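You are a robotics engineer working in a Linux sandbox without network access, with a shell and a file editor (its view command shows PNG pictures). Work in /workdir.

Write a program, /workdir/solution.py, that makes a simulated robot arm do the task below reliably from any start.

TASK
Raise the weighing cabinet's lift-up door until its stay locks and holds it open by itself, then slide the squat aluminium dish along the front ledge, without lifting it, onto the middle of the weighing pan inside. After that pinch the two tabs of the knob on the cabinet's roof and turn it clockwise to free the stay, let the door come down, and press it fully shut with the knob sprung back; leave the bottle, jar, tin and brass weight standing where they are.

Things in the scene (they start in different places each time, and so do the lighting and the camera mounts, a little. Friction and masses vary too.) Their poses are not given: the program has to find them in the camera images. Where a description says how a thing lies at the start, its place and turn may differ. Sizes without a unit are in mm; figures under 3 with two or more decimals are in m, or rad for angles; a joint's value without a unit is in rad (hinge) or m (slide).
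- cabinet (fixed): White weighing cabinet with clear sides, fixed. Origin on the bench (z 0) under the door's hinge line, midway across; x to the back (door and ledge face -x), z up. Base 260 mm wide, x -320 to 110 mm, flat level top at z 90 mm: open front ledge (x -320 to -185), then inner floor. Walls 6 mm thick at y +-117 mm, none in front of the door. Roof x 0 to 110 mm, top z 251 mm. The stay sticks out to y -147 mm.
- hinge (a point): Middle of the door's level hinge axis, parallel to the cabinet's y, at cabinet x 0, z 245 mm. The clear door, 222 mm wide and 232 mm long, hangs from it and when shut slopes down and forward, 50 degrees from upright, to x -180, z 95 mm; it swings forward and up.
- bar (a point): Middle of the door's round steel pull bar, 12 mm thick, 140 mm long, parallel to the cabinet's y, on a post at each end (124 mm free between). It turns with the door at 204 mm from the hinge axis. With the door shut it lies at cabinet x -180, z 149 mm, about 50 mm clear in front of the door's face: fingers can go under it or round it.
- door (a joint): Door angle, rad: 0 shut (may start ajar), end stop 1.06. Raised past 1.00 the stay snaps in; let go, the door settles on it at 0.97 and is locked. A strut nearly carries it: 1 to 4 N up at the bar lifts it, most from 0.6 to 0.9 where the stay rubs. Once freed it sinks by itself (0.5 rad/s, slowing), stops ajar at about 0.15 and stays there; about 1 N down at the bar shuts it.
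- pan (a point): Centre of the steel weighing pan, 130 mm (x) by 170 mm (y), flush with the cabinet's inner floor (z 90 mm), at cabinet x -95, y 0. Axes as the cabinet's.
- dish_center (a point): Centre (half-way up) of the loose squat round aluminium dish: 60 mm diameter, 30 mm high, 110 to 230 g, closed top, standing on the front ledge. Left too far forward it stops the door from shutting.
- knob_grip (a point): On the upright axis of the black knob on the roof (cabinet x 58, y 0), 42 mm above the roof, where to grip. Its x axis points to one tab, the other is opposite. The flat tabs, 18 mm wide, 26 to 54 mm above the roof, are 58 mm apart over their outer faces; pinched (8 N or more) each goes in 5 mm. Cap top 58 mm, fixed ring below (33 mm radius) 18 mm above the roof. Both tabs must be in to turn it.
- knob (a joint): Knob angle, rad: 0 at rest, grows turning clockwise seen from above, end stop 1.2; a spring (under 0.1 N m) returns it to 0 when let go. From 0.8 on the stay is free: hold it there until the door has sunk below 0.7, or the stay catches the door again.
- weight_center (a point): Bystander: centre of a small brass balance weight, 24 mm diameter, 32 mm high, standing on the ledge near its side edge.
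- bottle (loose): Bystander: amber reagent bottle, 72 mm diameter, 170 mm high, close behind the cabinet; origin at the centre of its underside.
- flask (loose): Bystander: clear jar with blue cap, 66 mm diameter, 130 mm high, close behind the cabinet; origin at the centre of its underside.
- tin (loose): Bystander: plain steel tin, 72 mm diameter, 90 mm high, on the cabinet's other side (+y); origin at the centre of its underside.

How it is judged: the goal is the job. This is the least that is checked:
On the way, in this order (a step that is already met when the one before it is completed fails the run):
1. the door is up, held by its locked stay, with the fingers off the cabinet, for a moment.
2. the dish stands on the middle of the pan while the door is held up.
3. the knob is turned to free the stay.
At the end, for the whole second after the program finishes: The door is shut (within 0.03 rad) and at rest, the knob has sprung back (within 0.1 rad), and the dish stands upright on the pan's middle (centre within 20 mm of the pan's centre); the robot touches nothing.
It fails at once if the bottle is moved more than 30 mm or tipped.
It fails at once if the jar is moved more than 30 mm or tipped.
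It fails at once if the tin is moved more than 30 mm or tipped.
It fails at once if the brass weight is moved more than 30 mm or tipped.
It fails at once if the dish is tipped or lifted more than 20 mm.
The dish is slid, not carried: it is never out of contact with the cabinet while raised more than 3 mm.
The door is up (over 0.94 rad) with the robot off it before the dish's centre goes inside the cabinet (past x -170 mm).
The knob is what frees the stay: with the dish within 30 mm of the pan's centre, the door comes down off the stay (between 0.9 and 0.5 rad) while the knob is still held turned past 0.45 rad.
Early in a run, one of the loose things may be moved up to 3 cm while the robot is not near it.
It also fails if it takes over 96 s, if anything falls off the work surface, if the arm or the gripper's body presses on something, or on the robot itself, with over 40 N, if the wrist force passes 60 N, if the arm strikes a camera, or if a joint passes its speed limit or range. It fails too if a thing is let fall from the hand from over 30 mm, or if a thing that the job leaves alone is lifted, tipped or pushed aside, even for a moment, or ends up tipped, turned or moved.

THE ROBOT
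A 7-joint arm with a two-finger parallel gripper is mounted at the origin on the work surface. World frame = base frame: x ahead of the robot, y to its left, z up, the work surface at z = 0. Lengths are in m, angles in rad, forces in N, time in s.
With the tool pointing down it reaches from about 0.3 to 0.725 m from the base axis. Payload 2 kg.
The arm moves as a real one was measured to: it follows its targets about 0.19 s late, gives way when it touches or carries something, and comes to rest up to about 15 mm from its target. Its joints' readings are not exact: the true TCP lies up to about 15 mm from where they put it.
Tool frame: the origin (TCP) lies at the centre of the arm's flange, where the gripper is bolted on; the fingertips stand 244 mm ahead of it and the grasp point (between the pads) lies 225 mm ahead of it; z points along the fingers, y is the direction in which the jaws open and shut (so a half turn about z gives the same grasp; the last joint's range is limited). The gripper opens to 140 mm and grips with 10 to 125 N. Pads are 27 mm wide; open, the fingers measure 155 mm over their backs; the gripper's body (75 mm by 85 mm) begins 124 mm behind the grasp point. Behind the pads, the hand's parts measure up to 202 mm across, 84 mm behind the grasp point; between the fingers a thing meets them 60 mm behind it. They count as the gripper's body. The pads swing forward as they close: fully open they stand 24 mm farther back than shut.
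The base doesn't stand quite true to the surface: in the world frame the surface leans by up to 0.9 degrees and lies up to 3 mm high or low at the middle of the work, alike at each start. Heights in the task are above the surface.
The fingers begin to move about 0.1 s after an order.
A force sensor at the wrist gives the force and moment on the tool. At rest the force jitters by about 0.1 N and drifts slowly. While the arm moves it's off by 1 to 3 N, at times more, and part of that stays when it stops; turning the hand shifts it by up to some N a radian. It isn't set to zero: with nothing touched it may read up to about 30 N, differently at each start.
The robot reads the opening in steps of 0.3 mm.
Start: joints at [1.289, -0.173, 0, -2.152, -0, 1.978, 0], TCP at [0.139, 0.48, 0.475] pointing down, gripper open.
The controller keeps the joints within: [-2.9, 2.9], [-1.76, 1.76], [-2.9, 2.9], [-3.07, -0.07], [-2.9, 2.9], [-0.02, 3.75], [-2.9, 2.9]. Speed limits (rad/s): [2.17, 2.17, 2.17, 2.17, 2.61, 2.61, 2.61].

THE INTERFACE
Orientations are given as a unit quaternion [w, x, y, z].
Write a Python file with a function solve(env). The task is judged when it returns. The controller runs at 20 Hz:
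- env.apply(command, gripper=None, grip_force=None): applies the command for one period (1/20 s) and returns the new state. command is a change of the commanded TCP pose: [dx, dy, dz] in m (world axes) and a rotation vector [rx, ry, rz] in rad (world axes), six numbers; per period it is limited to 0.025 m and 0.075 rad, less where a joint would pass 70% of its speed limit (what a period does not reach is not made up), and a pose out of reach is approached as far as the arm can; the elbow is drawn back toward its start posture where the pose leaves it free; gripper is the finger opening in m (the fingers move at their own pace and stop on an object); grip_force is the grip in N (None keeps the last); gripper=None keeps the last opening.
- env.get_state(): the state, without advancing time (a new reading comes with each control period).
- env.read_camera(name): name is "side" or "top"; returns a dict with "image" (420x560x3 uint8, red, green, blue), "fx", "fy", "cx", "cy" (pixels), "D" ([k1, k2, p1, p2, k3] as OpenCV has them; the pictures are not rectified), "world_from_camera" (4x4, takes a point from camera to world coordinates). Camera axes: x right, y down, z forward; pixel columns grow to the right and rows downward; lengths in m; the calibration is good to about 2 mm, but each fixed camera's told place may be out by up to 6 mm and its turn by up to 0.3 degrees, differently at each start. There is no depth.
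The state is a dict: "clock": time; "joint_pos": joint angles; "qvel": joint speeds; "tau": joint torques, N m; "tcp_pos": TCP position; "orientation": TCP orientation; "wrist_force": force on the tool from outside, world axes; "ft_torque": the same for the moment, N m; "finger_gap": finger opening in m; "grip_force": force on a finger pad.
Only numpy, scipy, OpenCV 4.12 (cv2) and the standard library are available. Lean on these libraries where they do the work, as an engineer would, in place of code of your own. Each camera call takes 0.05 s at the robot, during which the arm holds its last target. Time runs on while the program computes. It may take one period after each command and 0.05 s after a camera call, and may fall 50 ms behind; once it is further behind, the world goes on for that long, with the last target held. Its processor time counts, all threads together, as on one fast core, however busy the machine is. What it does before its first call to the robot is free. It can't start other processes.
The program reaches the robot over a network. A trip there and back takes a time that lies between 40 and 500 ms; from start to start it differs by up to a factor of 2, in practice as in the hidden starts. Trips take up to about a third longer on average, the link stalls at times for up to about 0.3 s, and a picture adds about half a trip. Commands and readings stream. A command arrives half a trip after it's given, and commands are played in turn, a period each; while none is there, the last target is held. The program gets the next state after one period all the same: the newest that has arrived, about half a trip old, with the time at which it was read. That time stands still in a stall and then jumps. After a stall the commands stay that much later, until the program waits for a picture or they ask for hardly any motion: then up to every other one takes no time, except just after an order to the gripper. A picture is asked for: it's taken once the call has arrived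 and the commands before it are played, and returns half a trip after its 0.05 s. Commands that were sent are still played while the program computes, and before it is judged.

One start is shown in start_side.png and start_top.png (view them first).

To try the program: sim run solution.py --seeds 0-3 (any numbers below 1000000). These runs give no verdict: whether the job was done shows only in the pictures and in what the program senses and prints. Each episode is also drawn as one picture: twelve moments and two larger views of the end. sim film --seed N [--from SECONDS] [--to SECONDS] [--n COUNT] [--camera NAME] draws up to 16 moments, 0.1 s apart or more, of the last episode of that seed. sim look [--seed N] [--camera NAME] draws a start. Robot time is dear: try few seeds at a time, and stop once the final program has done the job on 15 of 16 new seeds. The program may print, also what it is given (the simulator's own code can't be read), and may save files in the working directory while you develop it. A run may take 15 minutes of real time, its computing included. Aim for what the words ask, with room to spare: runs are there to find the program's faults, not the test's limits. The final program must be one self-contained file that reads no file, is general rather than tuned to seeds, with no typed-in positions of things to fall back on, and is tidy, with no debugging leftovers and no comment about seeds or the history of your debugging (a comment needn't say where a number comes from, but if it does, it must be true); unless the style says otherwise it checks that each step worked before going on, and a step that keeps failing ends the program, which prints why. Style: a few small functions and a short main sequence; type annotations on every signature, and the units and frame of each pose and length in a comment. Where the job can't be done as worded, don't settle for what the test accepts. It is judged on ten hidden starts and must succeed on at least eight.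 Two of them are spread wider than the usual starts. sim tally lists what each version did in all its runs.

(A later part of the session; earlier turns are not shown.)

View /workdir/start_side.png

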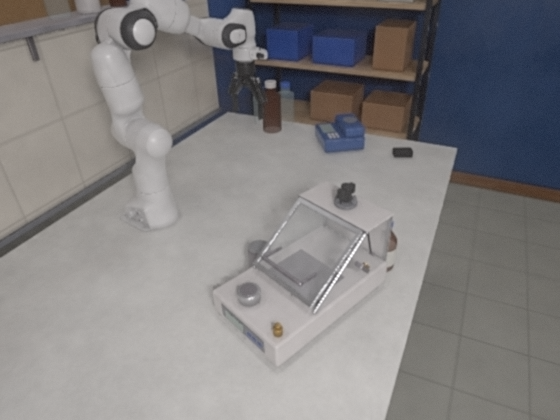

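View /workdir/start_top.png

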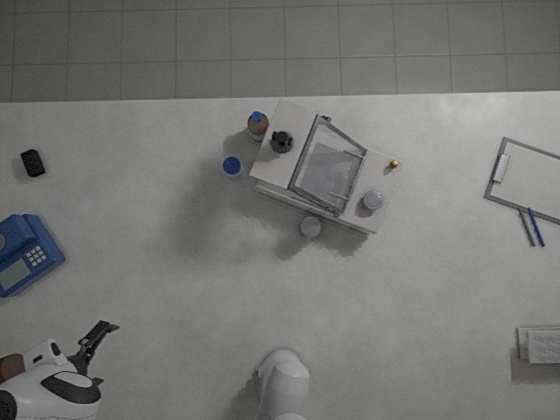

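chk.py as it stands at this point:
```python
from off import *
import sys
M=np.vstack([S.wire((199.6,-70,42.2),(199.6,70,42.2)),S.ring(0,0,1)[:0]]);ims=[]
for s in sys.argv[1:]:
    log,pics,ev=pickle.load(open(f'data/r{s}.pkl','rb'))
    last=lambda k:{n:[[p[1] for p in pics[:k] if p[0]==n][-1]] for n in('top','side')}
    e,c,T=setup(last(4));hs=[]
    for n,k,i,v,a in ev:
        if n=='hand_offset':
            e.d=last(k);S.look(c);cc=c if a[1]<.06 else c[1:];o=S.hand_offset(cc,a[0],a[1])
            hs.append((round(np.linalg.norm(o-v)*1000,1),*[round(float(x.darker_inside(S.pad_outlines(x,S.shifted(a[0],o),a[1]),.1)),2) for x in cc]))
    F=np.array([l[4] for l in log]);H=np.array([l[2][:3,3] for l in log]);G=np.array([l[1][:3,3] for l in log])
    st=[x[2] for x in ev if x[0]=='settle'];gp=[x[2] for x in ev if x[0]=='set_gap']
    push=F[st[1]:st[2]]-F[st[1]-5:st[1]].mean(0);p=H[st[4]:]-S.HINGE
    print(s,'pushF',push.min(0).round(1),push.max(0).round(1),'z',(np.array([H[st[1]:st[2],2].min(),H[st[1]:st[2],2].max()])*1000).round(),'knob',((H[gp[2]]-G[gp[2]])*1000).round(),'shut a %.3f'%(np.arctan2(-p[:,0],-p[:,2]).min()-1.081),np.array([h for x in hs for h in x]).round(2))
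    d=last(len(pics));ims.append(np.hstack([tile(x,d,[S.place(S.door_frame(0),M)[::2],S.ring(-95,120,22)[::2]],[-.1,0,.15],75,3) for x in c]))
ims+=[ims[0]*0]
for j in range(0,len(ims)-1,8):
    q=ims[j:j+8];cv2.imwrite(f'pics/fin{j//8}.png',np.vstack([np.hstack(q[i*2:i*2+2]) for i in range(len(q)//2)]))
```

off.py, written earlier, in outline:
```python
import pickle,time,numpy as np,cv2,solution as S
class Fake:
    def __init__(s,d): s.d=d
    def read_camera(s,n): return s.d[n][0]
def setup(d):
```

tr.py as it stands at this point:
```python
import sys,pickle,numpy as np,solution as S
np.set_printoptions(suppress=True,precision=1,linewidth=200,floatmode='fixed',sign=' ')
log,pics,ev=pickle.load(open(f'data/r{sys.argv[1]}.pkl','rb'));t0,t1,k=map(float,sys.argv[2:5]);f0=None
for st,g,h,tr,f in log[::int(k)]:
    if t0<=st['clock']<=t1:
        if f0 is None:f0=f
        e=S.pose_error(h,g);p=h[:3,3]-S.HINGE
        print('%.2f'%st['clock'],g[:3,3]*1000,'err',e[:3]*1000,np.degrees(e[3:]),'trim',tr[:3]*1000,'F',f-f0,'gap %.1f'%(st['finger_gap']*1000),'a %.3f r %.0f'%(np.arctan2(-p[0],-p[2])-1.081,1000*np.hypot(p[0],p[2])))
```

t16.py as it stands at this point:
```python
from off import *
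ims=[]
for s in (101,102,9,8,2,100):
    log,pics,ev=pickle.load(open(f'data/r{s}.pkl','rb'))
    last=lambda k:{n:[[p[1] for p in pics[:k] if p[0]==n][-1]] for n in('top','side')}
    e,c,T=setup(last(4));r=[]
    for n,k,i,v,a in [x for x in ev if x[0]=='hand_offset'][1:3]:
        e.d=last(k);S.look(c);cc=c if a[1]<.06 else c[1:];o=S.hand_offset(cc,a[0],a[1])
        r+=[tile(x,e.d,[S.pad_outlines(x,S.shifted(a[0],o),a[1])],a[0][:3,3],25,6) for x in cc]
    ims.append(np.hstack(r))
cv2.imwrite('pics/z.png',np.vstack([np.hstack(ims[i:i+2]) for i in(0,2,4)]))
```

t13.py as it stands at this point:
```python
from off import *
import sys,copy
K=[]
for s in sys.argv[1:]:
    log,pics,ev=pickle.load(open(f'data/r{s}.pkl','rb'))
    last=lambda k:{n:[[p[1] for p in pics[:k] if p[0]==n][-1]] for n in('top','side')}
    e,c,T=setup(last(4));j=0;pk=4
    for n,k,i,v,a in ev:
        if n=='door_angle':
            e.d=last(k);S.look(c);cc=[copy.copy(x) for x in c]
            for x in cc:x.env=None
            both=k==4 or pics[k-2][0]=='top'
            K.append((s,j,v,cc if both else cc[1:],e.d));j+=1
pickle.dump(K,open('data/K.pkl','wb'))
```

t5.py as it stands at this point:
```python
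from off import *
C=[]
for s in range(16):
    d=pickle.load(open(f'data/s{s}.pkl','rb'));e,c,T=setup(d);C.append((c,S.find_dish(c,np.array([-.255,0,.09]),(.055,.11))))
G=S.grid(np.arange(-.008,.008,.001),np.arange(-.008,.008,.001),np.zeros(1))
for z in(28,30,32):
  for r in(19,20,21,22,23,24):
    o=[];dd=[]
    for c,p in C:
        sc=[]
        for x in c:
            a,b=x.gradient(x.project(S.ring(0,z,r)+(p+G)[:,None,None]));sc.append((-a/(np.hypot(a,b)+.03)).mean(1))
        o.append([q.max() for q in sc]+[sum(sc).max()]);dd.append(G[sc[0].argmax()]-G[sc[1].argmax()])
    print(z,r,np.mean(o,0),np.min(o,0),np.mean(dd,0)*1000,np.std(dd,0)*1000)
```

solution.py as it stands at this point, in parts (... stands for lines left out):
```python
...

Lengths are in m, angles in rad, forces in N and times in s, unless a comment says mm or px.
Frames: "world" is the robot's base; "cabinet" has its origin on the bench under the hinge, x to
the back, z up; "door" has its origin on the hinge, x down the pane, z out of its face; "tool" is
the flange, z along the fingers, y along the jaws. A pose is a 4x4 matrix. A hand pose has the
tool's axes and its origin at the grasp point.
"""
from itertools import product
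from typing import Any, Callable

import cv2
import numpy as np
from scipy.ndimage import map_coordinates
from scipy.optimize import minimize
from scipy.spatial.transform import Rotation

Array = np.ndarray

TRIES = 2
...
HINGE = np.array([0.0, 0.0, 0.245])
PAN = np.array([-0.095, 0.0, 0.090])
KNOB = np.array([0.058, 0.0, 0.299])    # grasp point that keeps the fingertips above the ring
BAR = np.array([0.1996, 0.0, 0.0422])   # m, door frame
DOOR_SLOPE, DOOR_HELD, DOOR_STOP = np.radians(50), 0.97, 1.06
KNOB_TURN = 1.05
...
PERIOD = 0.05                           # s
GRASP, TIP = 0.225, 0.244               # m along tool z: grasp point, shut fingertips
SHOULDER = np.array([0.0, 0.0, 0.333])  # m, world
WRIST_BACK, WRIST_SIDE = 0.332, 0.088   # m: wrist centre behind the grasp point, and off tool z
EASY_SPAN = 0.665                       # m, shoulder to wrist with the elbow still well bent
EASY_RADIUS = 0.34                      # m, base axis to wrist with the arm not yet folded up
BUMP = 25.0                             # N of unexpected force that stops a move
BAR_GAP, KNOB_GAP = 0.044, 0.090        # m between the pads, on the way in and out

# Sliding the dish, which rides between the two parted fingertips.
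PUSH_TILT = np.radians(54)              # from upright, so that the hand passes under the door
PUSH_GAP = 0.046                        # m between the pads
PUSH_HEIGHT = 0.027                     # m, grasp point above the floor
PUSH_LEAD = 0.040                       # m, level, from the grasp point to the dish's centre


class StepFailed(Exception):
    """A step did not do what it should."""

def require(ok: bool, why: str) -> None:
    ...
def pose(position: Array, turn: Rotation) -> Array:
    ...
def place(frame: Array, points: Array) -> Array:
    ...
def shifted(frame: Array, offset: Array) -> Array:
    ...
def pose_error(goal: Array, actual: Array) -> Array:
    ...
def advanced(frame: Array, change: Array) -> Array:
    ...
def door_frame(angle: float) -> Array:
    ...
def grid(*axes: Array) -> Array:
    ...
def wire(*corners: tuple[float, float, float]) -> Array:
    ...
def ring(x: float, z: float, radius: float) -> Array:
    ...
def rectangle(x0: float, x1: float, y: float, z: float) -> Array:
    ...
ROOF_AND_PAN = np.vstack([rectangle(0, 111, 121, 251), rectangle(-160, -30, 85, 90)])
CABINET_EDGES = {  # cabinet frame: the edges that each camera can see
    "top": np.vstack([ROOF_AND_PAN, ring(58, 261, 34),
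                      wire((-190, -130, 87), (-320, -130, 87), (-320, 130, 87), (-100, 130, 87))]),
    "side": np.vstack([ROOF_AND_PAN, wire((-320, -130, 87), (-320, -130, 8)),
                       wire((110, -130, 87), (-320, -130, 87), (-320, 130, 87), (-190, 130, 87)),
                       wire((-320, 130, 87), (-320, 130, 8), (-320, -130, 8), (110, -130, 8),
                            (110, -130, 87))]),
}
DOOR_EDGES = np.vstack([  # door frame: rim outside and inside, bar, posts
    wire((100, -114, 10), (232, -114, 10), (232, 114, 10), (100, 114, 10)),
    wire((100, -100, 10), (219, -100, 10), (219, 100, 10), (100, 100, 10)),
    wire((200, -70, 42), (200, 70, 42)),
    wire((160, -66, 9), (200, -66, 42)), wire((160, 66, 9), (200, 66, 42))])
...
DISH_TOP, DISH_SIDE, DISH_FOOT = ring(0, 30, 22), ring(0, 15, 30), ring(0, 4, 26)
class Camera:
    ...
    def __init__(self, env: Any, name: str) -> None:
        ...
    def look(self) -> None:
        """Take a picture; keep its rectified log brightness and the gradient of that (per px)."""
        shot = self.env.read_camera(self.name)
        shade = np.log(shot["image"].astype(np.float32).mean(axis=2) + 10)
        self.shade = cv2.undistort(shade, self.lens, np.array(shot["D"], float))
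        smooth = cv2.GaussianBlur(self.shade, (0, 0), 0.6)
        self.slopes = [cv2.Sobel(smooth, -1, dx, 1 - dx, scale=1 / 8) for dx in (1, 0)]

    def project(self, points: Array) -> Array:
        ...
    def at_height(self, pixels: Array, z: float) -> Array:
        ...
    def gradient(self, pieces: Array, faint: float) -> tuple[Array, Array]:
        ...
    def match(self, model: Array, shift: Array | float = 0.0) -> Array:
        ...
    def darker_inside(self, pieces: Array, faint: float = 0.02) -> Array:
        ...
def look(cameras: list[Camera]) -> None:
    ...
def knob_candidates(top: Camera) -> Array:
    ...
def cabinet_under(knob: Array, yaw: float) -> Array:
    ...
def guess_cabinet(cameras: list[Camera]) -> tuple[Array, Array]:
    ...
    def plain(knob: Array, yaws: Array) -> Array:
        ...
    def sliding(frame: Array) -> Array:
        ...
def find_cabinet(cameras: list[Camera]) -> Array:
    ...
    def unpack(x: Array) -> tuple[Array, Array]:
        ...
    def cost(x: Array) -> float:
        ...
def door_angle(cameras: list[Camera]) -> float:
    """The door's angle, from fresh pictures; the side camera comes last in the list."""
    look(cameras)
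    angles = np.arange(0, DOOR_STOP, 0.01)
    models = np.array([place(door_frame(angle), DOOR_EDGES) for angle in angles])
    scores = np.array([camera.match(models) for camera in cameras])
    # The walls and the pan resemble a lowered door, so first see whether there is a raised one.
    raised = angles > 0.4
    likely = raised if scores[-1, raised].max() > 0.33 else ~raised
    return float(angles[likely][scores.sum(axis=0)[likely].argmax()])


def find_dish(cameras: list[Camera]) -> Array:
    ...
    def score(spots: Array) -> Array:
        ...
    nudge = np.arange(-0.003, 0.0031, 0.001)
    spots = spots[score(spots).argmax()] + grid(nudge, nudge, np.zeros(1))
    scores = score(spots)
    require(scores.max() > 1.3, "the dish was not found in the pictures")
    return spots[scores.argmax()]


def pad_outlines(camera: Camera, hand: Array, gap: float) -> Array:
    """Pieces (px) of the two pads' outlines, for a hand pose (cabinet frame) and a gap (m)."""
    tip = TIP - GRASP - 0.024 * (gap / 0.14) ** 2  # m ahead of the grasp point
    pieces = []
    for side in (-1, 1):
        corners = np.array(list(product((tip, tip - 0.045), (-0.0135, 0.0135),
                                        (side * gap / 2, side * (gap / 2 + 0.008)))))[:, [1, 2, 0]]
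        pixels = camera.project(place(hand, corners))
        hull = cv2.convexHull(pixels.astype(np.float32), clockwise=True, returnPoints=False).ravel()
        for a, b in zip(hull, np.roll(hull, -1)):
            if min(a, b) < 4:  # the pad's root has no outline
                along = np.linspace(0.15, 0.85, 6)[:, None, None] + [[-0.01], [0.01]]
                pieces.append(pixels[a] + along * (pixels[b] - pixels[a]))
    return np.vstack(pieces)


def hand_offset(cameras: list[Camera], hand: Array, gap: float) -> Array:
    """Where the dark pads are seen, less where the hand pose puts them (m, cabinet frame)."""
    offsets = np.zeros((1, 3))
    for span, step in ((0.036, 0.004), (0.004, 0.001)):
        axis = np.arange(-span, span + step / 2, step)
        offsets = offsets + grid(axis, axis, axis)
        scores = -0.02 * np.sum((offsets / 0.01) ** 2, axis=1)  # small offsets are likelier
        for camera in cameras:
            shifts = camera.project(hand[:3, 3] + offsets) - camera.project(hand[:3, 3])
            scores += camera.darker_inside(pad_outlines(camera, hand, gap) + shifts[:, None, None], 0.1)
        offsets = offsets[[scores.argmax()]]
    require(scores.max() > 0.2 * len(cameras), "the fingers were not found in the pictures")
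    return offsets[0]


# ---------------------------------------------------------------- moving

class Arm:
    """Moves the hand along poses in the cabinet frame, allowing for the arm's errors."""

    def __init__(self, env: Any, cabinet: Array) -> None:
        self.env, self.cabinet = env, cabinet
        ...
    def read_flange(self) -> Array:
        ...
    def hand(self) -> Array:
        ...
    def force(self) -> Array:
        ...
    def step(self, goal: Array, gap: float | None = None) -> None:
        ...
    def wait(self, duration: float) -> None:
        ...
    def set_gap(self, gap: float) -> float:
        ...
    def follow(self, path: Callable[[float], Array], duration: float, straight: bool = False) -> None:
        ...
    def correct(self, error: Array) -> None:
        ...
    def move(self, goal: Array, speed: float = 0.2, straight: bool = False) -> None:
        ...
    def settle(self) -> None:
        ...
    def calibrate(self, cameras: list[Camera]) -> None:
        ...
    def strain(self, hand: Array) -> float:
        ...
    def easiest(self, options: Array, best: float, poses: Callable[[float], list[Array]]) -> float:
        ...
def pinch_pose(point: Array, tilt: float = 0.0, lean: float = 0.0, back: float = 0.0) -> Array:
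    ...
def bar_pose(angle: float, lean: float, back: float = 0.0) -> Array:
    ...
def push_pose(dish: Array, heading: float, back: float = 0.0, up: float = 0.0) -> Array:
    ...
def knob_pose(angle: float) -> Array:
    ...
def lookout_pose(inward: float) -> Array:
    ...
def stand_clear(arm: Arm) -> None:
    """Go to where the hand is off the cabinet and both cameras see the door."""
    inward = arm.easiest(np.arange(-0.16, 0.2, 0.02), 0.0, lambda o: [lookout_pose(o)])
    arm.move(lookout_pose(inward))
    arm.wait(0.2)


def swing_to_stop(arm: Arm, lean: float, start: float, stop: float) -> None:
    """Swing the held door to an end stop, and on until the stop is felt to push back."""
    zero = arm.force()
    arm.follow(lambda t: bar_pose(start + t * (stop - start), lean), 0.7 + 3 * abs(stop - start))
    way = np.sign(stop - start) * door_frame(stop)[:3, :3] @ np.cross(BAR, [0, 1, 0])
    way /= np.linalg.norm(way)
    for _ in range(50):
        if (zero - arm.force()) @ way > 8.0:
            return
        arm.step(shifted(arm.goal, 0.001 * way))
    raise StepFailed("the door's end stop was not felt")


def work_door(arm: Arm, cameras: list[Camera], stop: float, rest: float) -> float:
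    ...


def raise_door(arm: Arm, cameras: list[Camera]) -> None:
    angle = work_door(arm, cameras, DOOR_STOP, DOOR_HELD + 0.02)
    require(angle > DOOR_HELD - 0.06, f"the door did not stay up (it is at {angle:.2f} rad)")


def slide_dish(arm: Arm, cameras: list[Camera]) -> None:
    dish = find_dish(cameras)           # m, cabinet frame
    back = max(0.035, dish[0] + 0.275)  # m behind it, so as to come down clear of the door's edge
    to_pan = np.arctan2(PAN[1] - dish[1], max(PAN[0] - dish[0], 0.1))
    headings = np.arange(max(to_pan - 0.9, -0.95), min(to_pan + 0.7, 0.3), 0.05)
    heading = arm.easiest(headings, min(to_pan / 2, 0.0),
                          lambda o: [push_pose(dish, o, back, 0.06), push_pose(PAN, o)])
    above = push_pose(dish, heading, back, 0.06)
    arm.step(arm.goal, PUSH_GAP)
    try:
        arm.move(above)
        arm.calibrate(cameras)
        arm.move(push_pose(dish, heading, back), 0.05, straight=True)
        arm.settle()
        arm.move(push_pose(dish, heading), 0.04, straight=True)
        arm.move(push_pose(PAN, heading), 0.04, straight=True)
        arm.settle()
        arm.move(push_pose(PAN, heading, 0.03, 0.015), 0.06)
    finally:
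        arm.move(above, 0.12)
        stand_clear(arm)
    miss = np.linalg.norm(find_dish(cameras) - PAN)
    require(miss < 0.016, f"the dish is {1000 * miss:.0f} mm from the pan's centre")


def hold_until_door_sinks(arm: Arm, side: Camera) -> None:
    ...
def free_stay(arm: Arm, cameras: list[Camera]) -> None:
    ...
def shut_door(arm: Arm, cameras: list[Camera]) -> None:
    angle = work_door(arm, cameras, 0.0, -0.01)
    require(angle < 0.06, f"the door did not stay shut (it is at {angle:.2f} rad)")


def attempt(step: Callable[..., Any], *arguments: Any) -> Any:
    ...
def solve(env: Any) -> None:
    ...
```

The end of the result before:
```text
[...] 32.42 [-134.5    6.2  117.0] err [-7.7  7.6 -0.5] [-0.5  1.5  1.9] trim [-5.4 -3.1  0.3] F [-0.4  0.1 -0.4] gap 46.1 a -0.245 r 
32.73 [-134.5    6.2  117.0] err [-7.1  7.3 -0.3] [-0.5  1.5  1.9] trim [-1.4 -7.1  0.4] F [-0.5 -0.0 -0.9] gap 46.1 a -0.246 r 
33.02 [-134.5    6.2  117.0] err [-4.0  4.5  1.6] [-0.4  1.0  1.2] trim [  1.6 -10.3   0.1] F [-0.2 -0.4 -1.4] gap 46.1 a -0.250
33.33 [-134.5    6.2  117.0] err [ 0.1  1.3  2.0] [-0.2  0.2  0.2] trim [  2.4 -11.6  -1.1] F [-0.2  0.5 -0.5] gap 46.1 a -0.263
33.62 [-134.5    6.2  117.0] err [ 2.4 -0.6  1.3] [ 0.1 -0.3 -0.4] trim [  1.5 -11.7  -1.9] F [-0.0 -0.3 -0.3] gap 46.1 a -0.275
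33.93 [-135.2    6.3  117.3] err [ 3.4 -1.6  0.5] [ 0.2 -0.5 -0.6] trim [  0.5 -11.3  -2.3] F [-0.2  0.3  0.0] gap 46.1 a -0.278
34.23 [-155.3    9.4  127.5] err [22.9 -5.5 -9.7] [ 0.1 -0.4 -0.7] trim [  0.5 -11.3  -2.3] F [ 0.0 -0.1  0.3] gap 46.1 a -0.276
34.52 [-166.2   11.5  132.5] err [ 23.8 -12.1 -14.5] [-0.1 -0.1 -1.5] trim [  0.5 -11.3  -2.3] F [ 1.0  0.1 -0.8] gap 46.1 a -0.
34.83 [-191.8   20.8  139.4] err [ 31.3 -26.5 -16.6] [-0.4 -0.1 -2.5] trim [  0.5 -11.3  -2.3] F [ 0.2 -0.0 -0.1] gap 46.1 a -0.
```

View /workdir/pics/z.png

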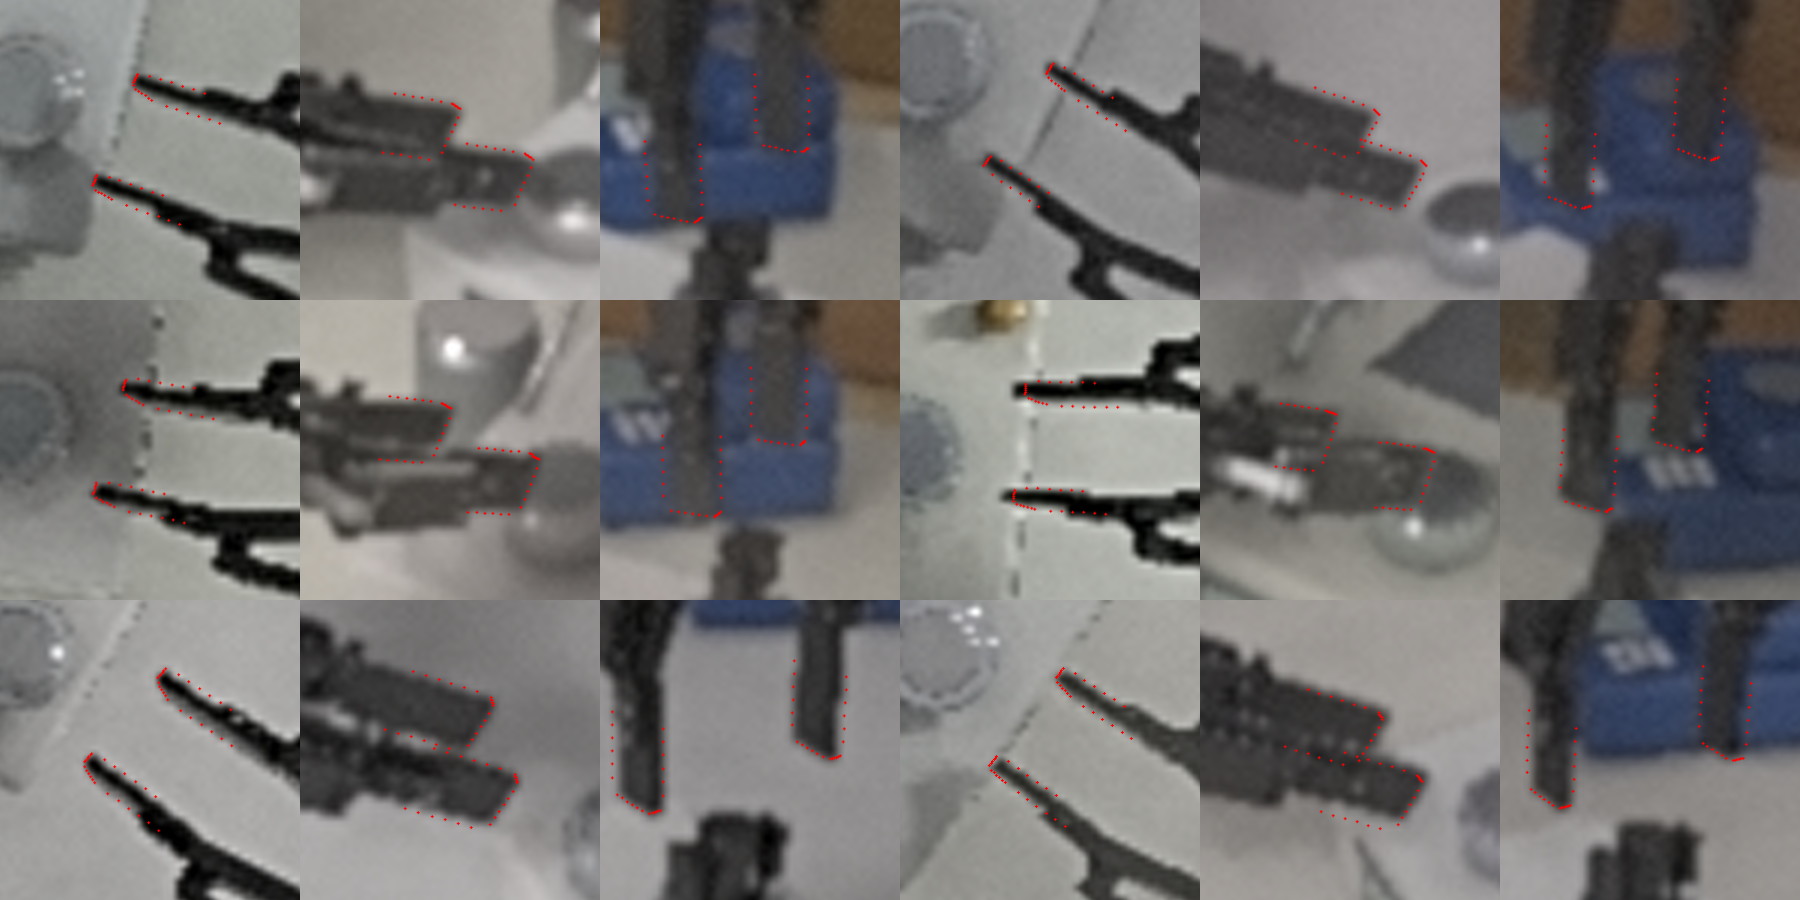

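```bash
cd /workdir; sed -i 's/PUSH_HEIGHT = 0.027/PUSH_HEIGHT = 0.030/; s/astype(np.float32).mean(axis=2)/max(axis=2).astype(np.float32)/; s/(-0.0135, 0.0135)/(-0.013, 0.013)/; s/gap \/ 2 + 0.008/gap \/ 2 + 0.006/' solution.py
python3 chk.py 2 5 8 9 100 101 102 103 | sed 's/pushF.*shut//'; python3 t13.py 1 3 6 11 12 2 5 8 9 100 101 102 103; cat > t17.py <<'E'
from off import *
K=pickle.load(open('data/K.pkl','rb'));A=np.arange(0.41,1.06,.01)
up=[];dn=[];R={}
S.look=lambda c:None
for s,j,v,c,d in K:
    m=c[-1].match(np.array([S.place(S.door_frame(a),S.DOOR_EDGES) for a in A])).max();(up if j==1 else dn).append(m);R.setdefault(s,[]).append((round(v,2),round(S.door_angle(c),2)))
    if j==1: R[s].append(S.find_dish(c)[:2])
print(np.sort(up),np.sort(dn)[-6:])
for s in R: print(s,R[s])
E
python3 t17.py; cat > t18.py <<'E'
from off import *
import sys
f=S.minimize
def m(*a,**k):
    r=f(*a,**k);print(round(r.fun,2),r.x[6:].round(1),end=' ');return r
S.minimize=m
for s in range(16):
    d=pickle.load(open(f'data/s{s}.pkl','rb'));e,c,T=setup(d);print(s,T[:3,3],T[:2,2],S.find_dish(c))
E
python3 t18.py
```

```text
2  a -0.022 [0.9  0.65 0.63 1.3  0.79 0.66 1.4  0.74 1.8  0.64 0.64]
5  a -0.043 [1.1  0.59 0.64 0.6  0.74 0.75 1.3  0.65 2.   0.64 0.52]
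8  a -0.022 [ 3.    0.65  0.52  4.5   0.79  0.36  1.8   0.51 10.4   0.56  0.57]
9  a -0.013 [1.7  0.53 0.54 0.9  0.76 0.62 1.2  0.42 0.6  0.61 0.61]
100  a -0.050 [0.6  0.6  0.6  1.3  0.69 0.54 1.   0.68 1.2  0.57 0.62]
101  a -0.007 [2.   0.67 0.61 1.3  0.77 0.59 1.3  0.46 0.8  0.58 0.61]
102  a -0.031 [3.9  0.47 0.54 3.1  0.62 0.49 4.5  0.48 4.2  0.51 0.55]
103  a -0.053 [1.8  0.69 0.61 0.8  0.7  0.59 2.   0.71 1.1  0.64 0.6 ]
[0.433 0.453 0.464 0.475 0.509 0.51  0.511 0.524 0.532 0.556 0.556 0.628 0.659] [0.171 0.177 0.179 0.18  0.194 0.204]
1 [(0.12, 0.12), (0.99, 0.96), array([-0.26 ,  0.005]), (0.13, 0.13), (0.13, 0.13), (0.04, 0.05)]
3 [(0.11, 0.1), (1.01, 0.98), array([-0.252,  0.045])]
6 [(0.05, 0.1), (0.98, 0.97), array([-0.24 ,  0.021]), (0.12, 0.05), (0.13, 0.13), (-0.02, 0.05)]
11 [(0.05, 0.05), (1.0, 1.0), array([-0.26 ,  0.046]), (0.15, 0.15), (0.16, 0.15), (0.0, 0.01)]
12 [(0.01, 0.0), (1.0, 1.0), array([-0.244, -0.006]), (0.25, 0.25), (0.15, 0.15), (0.0, 0.0)]
2 [(0.03, 0.03), (0.97, 0.97), array([-0.271,  0.078]), (0.31, 0.31), (0.14, 0.14), (0.0, 0.0)]
5 [(0.05, 0.05), (0.95, 0.94), array([-0.274,  0.002]), (0.29, 0.29), (0.09, 0.09), (0.0, 0.0)]
8 [(0.0, 0.02), (0.98, 0.96), array([-0.253, -0.016]), (0.22, 0.02), (0.15, 0.15), (0.0, 0.0)]
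9 [(0.05, 0.05), (1.0, 0.97), array([-0.241,  0.054]), (0.3, 0.3), (0.15, 0.08), (0.0, 0.0)]
100 [(0.08, 0.09), (0.98, 0.98), array([-0.253,  0.024]), (0.21, 0.21), (0.1, 0.1), (0.04, 0.04)]
101 [(0.1, 0.1), (0.95, 0.96), array([-0.258,  0.059]), (0.27, 0.27), (0.15, 0.15), (0.01, 0.01)]
102 [(0.09, 0.01), (1.0, 0.99), array([-0.255,  0.053]), (0.26, 0.2), (0.14, 0.14), (0.0, 0.0)]
103 [(0.01, 0.01), (0.96, 0.95), array([-0.279, -0.004]), (0.21, 0.21), (0.11, 0.11), (0.0, 0.0)]
-1.13 [ 0.6 -2.2  1.   0.7] 0 [ 0.664 -0.007 -0.001] [ 0.002 -0.013] [-0.263  0.018  0.09 ]
-1.09 [ 1.5 -1.  -0.4  1.3] 1 [ 0.554  0.043 -0.004] [ 0.002 -0.01 ] [-0.266  0.005  0.09 ]
-1.03 [ 1.2 -1.2  2.5  0.4] 2 [ 0.643 -0.067 -0.003] [ 0.002 -0.01 ] [-0.269  0.079  0.09 ]
-1.19 [ 1.  -0.4  4.1  1.5] 3 [ 0.649 -0.098  0.001] [-0.008 -0.016] [-0.254  0.044  0.09 ]
-1.1 [-0.8 -1.8  2.8  0.4] 4 [ 0.641  0.086 -0.002] [-0.011 -0.019] [-0.254 -0.005  0.09 ]
-1.12 [ 1.2 -2.5  0.7 -1.2] 5 [ 0.677 -0.021 -0.003] [-0.007 -0.013] [-0.275  0.002  0.09 ]
-0.9 [ 1.1 -3.3  2.3 -0.8] 6 [ 0.628 -0.014 -0.   ] [-0.009  0.001] [-0.239  0.021  0.09 ]
-1.02 [ 5.1 -1.8  1.   1. ] 7 [ 0.617  0.061 -0.003] [-0.003 -0.017] [-0.249  0.026  0.09 ]
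-0.98 [ 1.8 -1.4  1.5  0.8] 8 [ 0.573  0.15  -0.003] [-0.001  0.003] [-0.254 -0.018  0.09 ]
-1.1 [ 0.5 -2.1 -1.9 -0.3] 9 [ 0.65   0.129 -0.002] [ 0.    -0.017] [-0.241  0.054  0.09 ]
-1.08 [ 0.6 -0.2  1.8  0. ] 10 [ 0.667 -0.024  0.002] [-0.009 -0.024] [-0.248  0.009  0.09 ]
-1.03 [-0.7 -1.4  2.9 -0.4] 11 [0.651 0.135 0.001] [-0.002 -0.009] [-0.26   0.047  0.09 ]
-1.17 [-0.6 -0.6 -1.1  0.3] 12 [ 0.523  0.029 -0.001] [-0.009 -0.015] [-0.244 -0.005  0.09 ]
-0.96 [-0.5 -2.1 -0.4 -0.1] 13 [0.653 0.115 0.001] [-0.009 -0.002] [-0.254  0.01   0.09 ]
-1.11 [ 2.6 -2.4 -1.1  1.9] 14 [ 0.551  0.12  -0.004] [-0.001 -0.003] [-0.267  0.001  0.09 ]
-1.01 [-1.2 -1.6  1.7 -0.2] 15 [ 0.646  0.031 -0.   ] [-0.009 -0.006] [-0.25   0.062  0.09 ]
```

```bash
cd /workdir; python3 tr.py 100 56 59.5 3 | cut -c1-150; cat > t16.py <<'E'
from off import *
ims=[]
for s in (8,102,9):
    log,pics,ev=pickle.load(open(f'data/r{s}.pkl','rb'))
    last=lambda k:{n:[[p[1] for p in pics[:k] if p[0]==n][-1]] for n in('top','side')}
    e,c,T=setup(last(4));r=[]
    for n,k,i,v,a in [x for x in ev if x[0]=='hand_offset'][::3]:
        e.d=last(k);S.look(c);cc=c;o=S.hand_offset(cc,a[0],a[1]);print(s,v,o)
        r+=[tile(x,e.d,[S.pad_outlines(x,S.shifted(a[0],o),a[1])],a[0][:3,3],28,8) for x in cc]
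    ims.append(np.hstack(r))
cv2.imwrite('pics/z.png',np.vstack(ims))
from scipy.ndimage import gaussian_filter1d as gf
K=pickle.load(open('data/K.pkl','rb'));A=np.arange(-0.06,.4,.01)
M=np.array([S.place(S.door_frame(a),S.DOOR_EDGES) for a in A])
for sg in(.01,1.5,2.5,4):
  for j in(0,3,4): print(sg,j,np.array([A[gf(sum(x.match(M) for x in c),sg,mode='nearest').argmax()] for s,jj,v,c,d in K if jj==j]).round(2))
E
python3 t16.py
```

View /workdir/pics/z.png

```text
56.12 [-178.4   -0.4  146.7] err [-0.7 -2.7 12.8] [-0.6  0.5 -0.2] trim [-0.4 -0.2  1.1] F [ 0.0  0.0  0.0] gap 10.4 a 0.044 r 198
56.27 [-177.4   -0.4  144.8] err [-0.0 -2.7 11.0] [-0.6  0.0 -0.2] trim [-0.4 -0.2  1.1] F [-0.2  0.5  0.4] gap 10.4 a 0.024 r 199
56.42 [-176.0   -0.4  142.2] err [-0.3 -2.7 11.3] [-0.6 -0.3 -0.2] trim [-0.4 -0.2  1.1] F [-0.0  0.5  0.3] gap 10.4 a 0.011 r 199
56.57 [-174.5   -0.4  139.6] err [-1.1 -2.6 12.7] [-0.6 -0.5 -0.2] trim [-0.4 -0.2  1.1] F [-1.0  0.6  1.0] gap 10.4 a 0.004 r 199
56.72 [-173.1   -0.4  136.9] err [-1.7 -2.5 13.8] [-0.5 -0.6 -0.2] trim [-0.4 -0.2  1.1] F [-1.2 -0.4  0.2] gap 10.4 a -0.005 r 199
56.87 [-171.7   -0.4  134.3] err [-2.2 -2.5 14.7] [-0.5 -0.8 -0.2] trim [-0.4 -0.2  1.1] F [-1.5 -0.4  0.5] gap 10.4 a -0.015 r 199
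57.02 [-170.3   -0.4  131.6] err [-2.5 -2.5 15.2] [-0.5 -0.9 -0.2] trim [-0.4 -0.2  1.1] F [-2.2 -0.1  1.3] gap 10.4 a -0.027 r 199
57.17 [-168.9   -0.4  129.0] err [-2.7 -2.5 15.6] [-0.5 -0.9 -0.2] trim [-0.4 -0.2  1.1] F [-2.5  0.8  0.8] gap 10.4 a -0.040 r 199
57.32 [-167.5   -0.4  126.3] err [-3.4 -2.6 16.9] [-0.6 -1.0 -0.2] trim [-0.4 -0.2  1.1] F [-4.5  4.4  5.8] gap 10.4 a -0.047 r 199
57.47 [-166.1   -0.4  123.7] err [-4.7 -2.6 19.4] [-0.6 -1.2 -0.3] trim [-0.4 -0.2  1.1] F [-5.4  4.3  6.2] gap 10.4 a -0.048 r 199
57.62 [-168.5   -0.4  128.2] err [-2.1 -2.5 14.7] [-0.7 -1.3 -0.3] trim [-0.4 -0.2  1.1] F [-6.4  4.3  7.6] gap 10.4 a -0.049 r 199
57.77 [-173.4   -0.4  137.4] err [ 2.8 -2.5  5.5] [-0.8 -1.3 -0.3] trim [-0.4 -0.2  1.1] F [-6.6  4.8  8.2] gap 10.4 a -0.050 r 199
57.92 [-177.0   -0.4  144.2] err [ 6.3 -2.6 -1.3] [-0.8 -1.2 -0.4] trim [-0.4 -0.2  1.1] F [-5.0  5.5  7.2] gap 10.4 a -0.049 r 199
58.07 [-177.3   -0.4  144.8] err [ 6.3 -2.8 -1.4] [-0.9 -1.2 -0.4] trim [-0.4 -0.2  1.1] F [-2.1  5.7  3.4] gap 10.4 a -0.046 r 199
58.22 [-177.3   -0.4  144.8] err [ 6.1 -2.8 -1.1] [-0.9 -1.1 -0.3] trim [-0.4 -0.2  1.1] F [ 0.1  3.1  1.1] gap 18.3 a -0.044 r 199
58.37 [-177.3   -0.4  144.8] err [ 4.0 -3.0 -1.4] [-1.0 -1.0 -0.3] trim [-0.4 -0.2  1.1] F [-0.6  1.6 -1.0] gap 43.9 a -0.041 r 201
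58.52 [-177.3   -0.4  144.8] err [ 2.4 -3.4 -1.6] [-1.0 -0.9 -0.4] trim [-0.4 -0.2  1.1] F [-1.3  2.0 -0.3] gap 43.9 a -0.037 r 202
58.67 [-177.3   -0.4  144.8] err [ 2.3 -3.4 -1.6] [-1.0 -0.9 -0.4] trim [-0.4 -0.2  1.1] F [-1.1  1.6 -0.3] gap 43.9 a -0.037 r 202
58.82 [-179.0   -0.0  147.2] err [ 4.3 -3.7 -4.0] [-1.0 -0.9 -0.3] trim [-0.4 -0.2  1.1] F [-0.9  1.5 -0.9] gap 43.9 a -0.038 r 202
58.97 [-186.3    1.9  157.3] err [ 11.6  -5.6 -14.1] [-1.0 -0.9 -0.3] trim [-0.4 -0.2  1.1] F [-1.3  1.6 -0.9] gap 43.9 a -0.038 r 202
59.12 [-196.4    4.5  171.3] err [ 20.1  -8.3 -28.1] [-1.1 -0.7 -0.2] trim [-0.4 -0.2  1.1] F [-0.9  1.2 -1.3] gap 43.9 a -0.034 r 204
59.27 [-205.9    6.9  184.5] err [ 23.0 -12.0 -37.4] [-1.4 -0.1 -0.1] trim [-0.4 -0.2  1.1] F [-0.6  1.6 -0.7] gap 43.9 a -0.002 r 207
59.42 [-211.6    8.4  192.3] err [ 20.1 -12.7 -33.6] [-1.5 -0.0 -0.0] trim [-0.4 -0.2  1.1] F [-1.2  1.2 -1.6] gap 43.9 a 0.067 r 210
8 [ 0.004  0.007 -0.   ] [ 0.005  0.004 -0.001]
8 [ 0.004 -0.005  0.005] [-0.004 -0.009  0.011]
102 [ 0.004  0.01  -0.001] [ 0.002  0.011 -0.004]
102 [0.007 0.001 0.001] [ 0.005  0.002 -0.003]
9 [0.011 0.006 0.001] [ 0.012  0.006 -0.   ]
9 [ 0.005 -0.005  0.003] [ 0.005 -0.005  0.003]
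0.01 0 [ 0.12  0.1   0.1   0.05  0.    0.03  0.05 -0.01  0.05  0.09  0.1   0.01  0.01]
0.01 3 [0.13 0.13 0.15 0.15 0.14 0.09 0.15 0.08 0.1  0.15 0.14 0.11]
0.01 4 [ 0.05 -0.02  0.01  0.   -0.01 -0.01 -0.01 -0.01  0.04 -0.02 -0.01 -0.01]
1.5 0 [ 0.11  0.11  0.09  0.05  0.    0.03  0.06 -0.01  0.1   0.08  0.1   0.    0.  ]
1.5 3 [0.13 0.13 0.15 0.14 0.14 0.1  0.16 0.09 0.1  0.15 0.14 0.11]
1.5 4 [ 0.   -0.02  0.01  0.    0.   -0.01 -0.01 -0.01  0.04 -0.01  0.   -0.01]
2.5 0 [0.11 0.13 0.08 0.05 0.01 0.04 0.06 0.   0.09 0.08 0.1  0.01 0.  ]
2.5 3 [0.13 0.05 0.16 0.13 0.14 0.11 0.16 0.1  0.11 0.14 0.14 0.11]
2.5 4 [ 0.02 -0.02  0.01  0.    0.05 -0.01  0.   -0.01  0.04 -0.01  0.   -0.02]
4 0 [ 0.11  0.13  0.08  0.04  0.    0.06  0.06  0.    0.09  0.08  0.09  0.04 -0.01]
4 3 [0.13 0.05 0.15 0.12 0.14 0.11 0.15 0.12 0.11 0.14 0.14 0.11]
4 4 [ 0.01  0.01  0.01 -0.01  0.03  0.    0.01  0.    0.02 -0.01 -0.02 -0.04]
```

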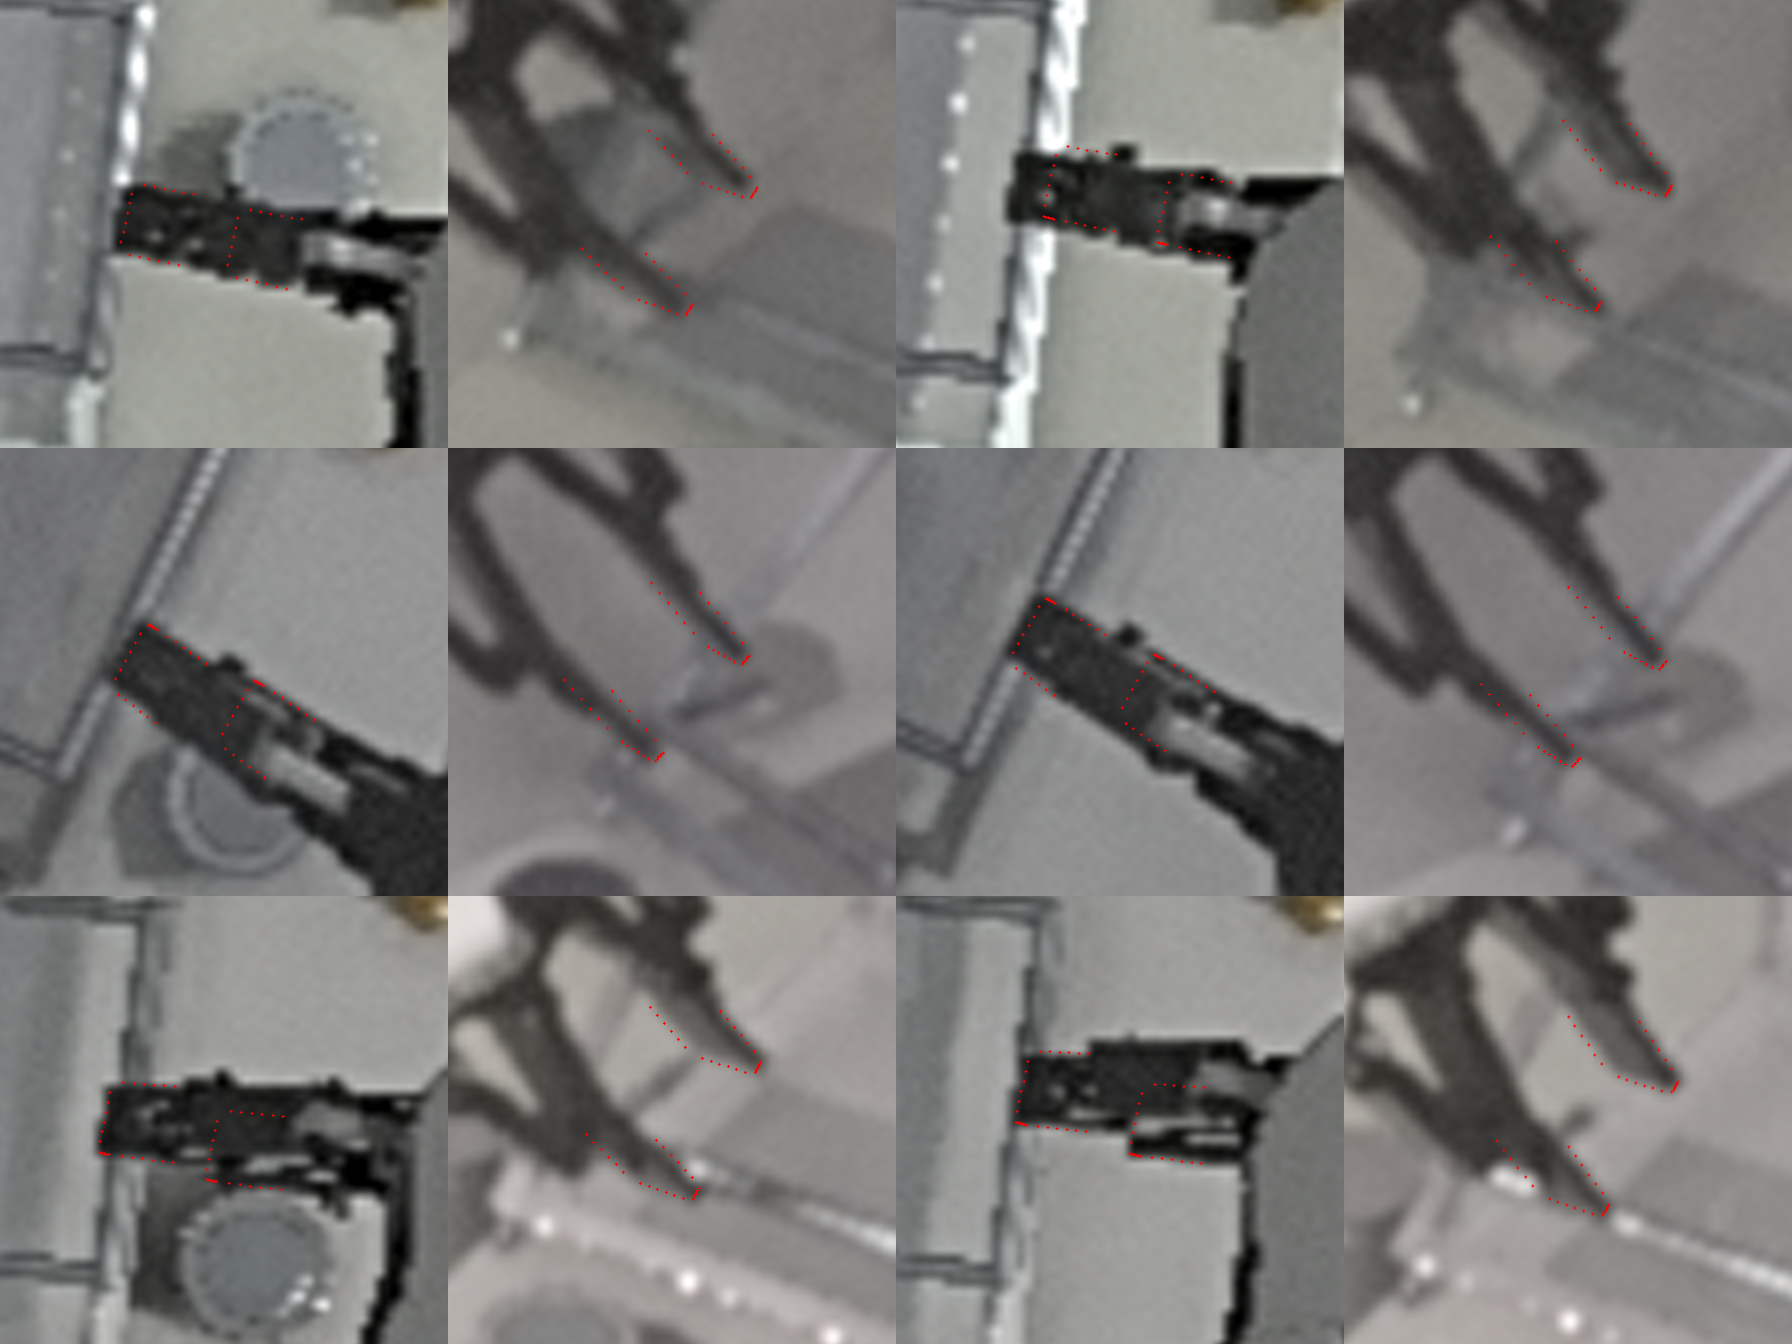

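```bash
cd /workdir; python3 - <<'E'
s=open('solution.py').read()
def rep(a,b):
    global s
    assert a in s,a; s=s.replace(a,b)
def sub(a,b,new):
    global s
    i=s.index(a);j=s.index(b,i);s=s[:i]+new+s[j:]
rep('import map_coordinates','import gaussian_filter1d, map_coordinates')
rep('from itertools import product\n','')
rep('''    angles = np.arange(0, DOOR_STOP, 0.01)
''','''    angles = np.arange(-0.04, DOOR_STOP, 0.01)
''')
rep('''    return float(angles[likely][scores.sum(axis=0)[likely].argmax()])''','''    return float(angles[likely][gaussian_filter1d(scores.sum(axis=0), 1.5)[likely].argmax()])''')
sub('def pad_outlines','# ---------------------------------------------------------------- moving','''def pad_outlines(camera: Camera, hand: Array, gap: float) -> Array:
    """Pieces (px) of the two pads' outline, for a hand pose (cabinet frame) and a gap (m)."""
    tip = TIP - GRASP - 0.024 * (gap / 0.14) ** 2  # m ahead of the grasp point
    corners = grid([gap / 2, gap / 2 + 0.007], [tip, tip - 0.045], [-0.013, 0.013])[:, [2, 0, 1]]
    pads = [camera.project(place(hand, corners * [1, side, 1])).astype(np.float32) for side in (-1, 1)]
    along = np.linspace(0.15, 0.85, 6)[:, None, None] + [[-0.01], [0.01]]
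    pieces = []
    for pad, other in (pads, pads[::-1]):
        hull = cv2.convexHull(pad, clockwise=True, returnPoints=False).ravel()
        for a, b in zip(hull, np.roll(hull, -1)):
            if tip in corners[[a, b], 2]:  # the pad's root has no outline
                pieces += [piece for piece in pad[a] + along * (pad[b] - pad[a])
                           if cv2.pointPolygonTest(cv2.convexHull(other), piece[0], True) < -1]
    return np.array(pieces)


def hand_offset(cameras: list[Camera], hand: Array, gap: float) -> Array:
    """Where the dark pads are seen, less where the hand pose puts them (m, cabinet frame)."""
    offsets = grid(*[np.arange(-0.036, 0.0361, 0.0012)] * 3)
    steps = np.arange(-18, 18.1, 0.5)  # px
    scores = -0.015 * np.sum((offsets / 0.01) ** 2, axis=1)  # small offsets are likelier
    for camera in cameras:
        outlines = pad_outlines(camera, hand, gap) + grid(steps, steps)[:, None, None]
        by_shift = camera.darker_inside(outlines, 0.15).reshape(len(steps), -1)
        shifts = camera.project(hand[:3, 3] + offsets) - camera.project(hand[:3, 3])
        scores += map_coordinates(by_shift, (shifts.T[::-1] - steps[0]) / 0.5, order=1)
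    require(scores.max() > 0.15 * len(cameras), "the fingers were not found in the pictures")
    return offsets[scores.argmax()]


''')
sub('def swing_to_stop','def slide_dish','''def swing_to_stop(arm: Arm, lean: float, start: float, stop: float, ease: float) -> None:
    """Swing the held door until its end stop is felt to push back, then ease off by `ease` m."""
    zero = arm.force()
    arm.follow(lambda t: bar_pose(start + t * (stop - start), lean), 0.7 + 3 * abs(stop - start))
    way = door_frame(stop)[:3, :3] @ np.cross(BAR, [0, 1 if stop > 0 else -1, 0])  # cabinet frame
    way /= np.linalg.norm(way)
    for _ in range(55):
        if (zero - arm.force()) @ way > END_STOP:
            arm.move(shifted(arm.goal, -ease * way), 0.04)
            return
        arm.step(shifted(arm.goal, 0.001 * way))
    raise StepFailed("the door's end stop was not felt")


def work_door(arm: Arm, cameras: list[Camera], stop: float, ease: float) -> float:
    """Take the lowered door by its bar to an end stop and let go; returns the angle it stays at."""
    angle = door_angle(cameras)
    require(angle < 0.45, f"the door is not down to begin with (it is at {angle:.2f} rad)")
    angle = max(angle - 0.02, 0.0)  # better to reach too deep than to fall short of the bar
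    lean = arm.easiest(np.arange(-0.2, 0.6, 0.05), 0.15,
                       lambda o: [bar_pose(0.0, o, 0.07), bar_pose(stop, o, 0.07)])
    arm.step(arm.goal, BAR_GAP)
    try:
        arm.move(bar_pose(angle, lean, 0.08))
        arm.calibrate(cameras)
        arm.move(bar_pose(angle, lean), 0.06, straight=True)
        arm.settle()
        require(0.007 < arm.set_gap(0.0) < 0.017, "the fingers did not close on the bar")
        swing_to_stop(arm, lean, angle, stop, ease)
    finally:
        arm.set_gap(BAR_GAP)
        arm.move(shifted(arm.goal, -0.07 * arm.goal[:3, 2]), 0.08)
        stand_clear(arm)
    return door_angle(cameras)


def raise_door(arm: Arm, cameras: list[Camera]) -> None:
    angle = work_door(arm, cameras, DOOR_STOP, ease=0.035)  # lowers it most of the way to the stay
    require(angle > DOOR_HELD - 0.07, f"the door did not stay up (it is at {angle:.2f} rad)")


''')
rep('work_door(arm, cameras, 0.0, -0.01)','work_door(arm, cameras, 0.0, ease=0.011)  # still pressing as the fingers open')
rep('BAR_GAP, KNOB_GAP = 0.044','END_STOP = 8.0                          # N that tell of the door\'s end stop\nBAR_GAP, KNOB_GAP = 0.044')
open('solution.py','w').write(s)
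E
cat > t19.py <<'E'
from off import *
for s in (1,6,11,2,5,8,9,12,100,101,102,103):
    log,pics,ev=pickle.load(open(f'data/r{s}.pkl','rb'))
    last=lambda k:{n:[[p[1] for p in pics[:k] if p[0]==n][-1]] for n in('top','side')}
    e,c,T=setup(last(4));r=[];cum=0;t=0
    for n,k,i,v,a in [x for x in ev if x[0]=='hand_offset']:
        e.d=last(k);S.look(c);cc=c if a[1]<.06 else c[1:];t0=time.process_time();o=S.hand_offset(cc,a[0],a[1]);t=max(t,time.process_time()-t0)
        r.append(str(((cum+o)*1000).round().astype(int))+' %.1f '%(1000*np.linalg.norm(o-v))+str(np.array([x.darker_inside(S.pad_outlines(x,S.shifted(a[0],o),a[1]),.15) for x in cc]).round(2)));cum=cum+v
    print(s,' | '.join(r),round(t,2))
E
python3 t19.py
```

```text
1 [11  5  2] 0.5 [0.6  0.52] | [ 7  3 -1] 1.5 [0.69 0.54] | [5 8 0] 1.6 [0.63] | [8 9 8] 1.2 [0.62 0.41] 0.31
6 [7 8 2] 2.1 [0.45 0.4 ] | [5 4 1] 1.1 [0.63 0.51] | [ 0  9 -1] 1.1 [0.6] | [ 2 14 10] 0.9 [0.5  0.37] 0.36
11 [-8 12  0] 0.1 [0.66 0.41] | [-2  7  1] 1.2 [0.7  0.44] | [-11  13  -6] 1.5 [0.48] | [-7 10 -1] 0.5 [0.58 0.5 ] 0.36
2 [8 5 1] 1.2 [0.61 0.54] | [8 1 4] 1.6 [0.73 0.59] | [-1  3  2] 3.5 [0.66] | [9 5 1] 0.8 [0.6  0.56] 0.34
5 [ 7 12 -2] 1.0 [0.56 0.54] | [ 6  9 -2] 0.8 [0.67 0.67] | [ 1 12 -4] 0.8 [0.57] | [ 7 11 -5] 1.3 [0.58 0.52] 0.36
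8 [5 4 0] 3.2 [0.64 0.42] | [ 7  0 -2] 4.8 [0.75 0.31] | [-2 12 -6] 1.8 [0.42] | [ 6  4 -2] 4.9 [0.57 0.41] 0.35
9 [11  6  1] 0.5 [0.5  0.44] | [11  4 -1] 1.2 [0.7  0.54] | [ 8 10 -4] 1.8 [0.33] | [12  6  1] 0.8 [0.56 0.52] 0.35
12 [ 8 10  2] 3.2 [0.63 0.55] | [7 4 2] 1.1 [0.69 0.64] | [0 5 3] 2.2 [0.63] | [9 9 0] 1.0 [0.61 0.58] 0.28
100 [-4  7 -1] 1.6 [0.51 0.55] | [-5  2  0] 1.6 [0.62 0.53] | [-11   4  -2] 0.7 [0.58] | [-3  6 -2] 1.2 [0.49 0.54] 0.35
101 [-1  0  6] 1.6 [0.61 0.52] | [-2 -3  7] 1.9 [0.71 0.5 ] | [-10   7   1] 1.8 [0.37] | [0 2 5] 1.2 [0.54 0.51] 0.37
102 [ 1 11 -4] 4.0 [0.42 0.47] | [ 4  4 -1] 3.4 [0.58 0.45] | [-3 14 -3] 5.7 [0.39] | [ 3  9 -4] 3.7 [0.46 0.47] 0.27
103 [25  5 -1] 2.3 [0.75 0.51] | [22  4  1] 0.2 [0.62 0.52] | [21 10  2] 2.1 [0.62] | [24  5  1] 3.2 [0.74 0.5 ] 0.32
```

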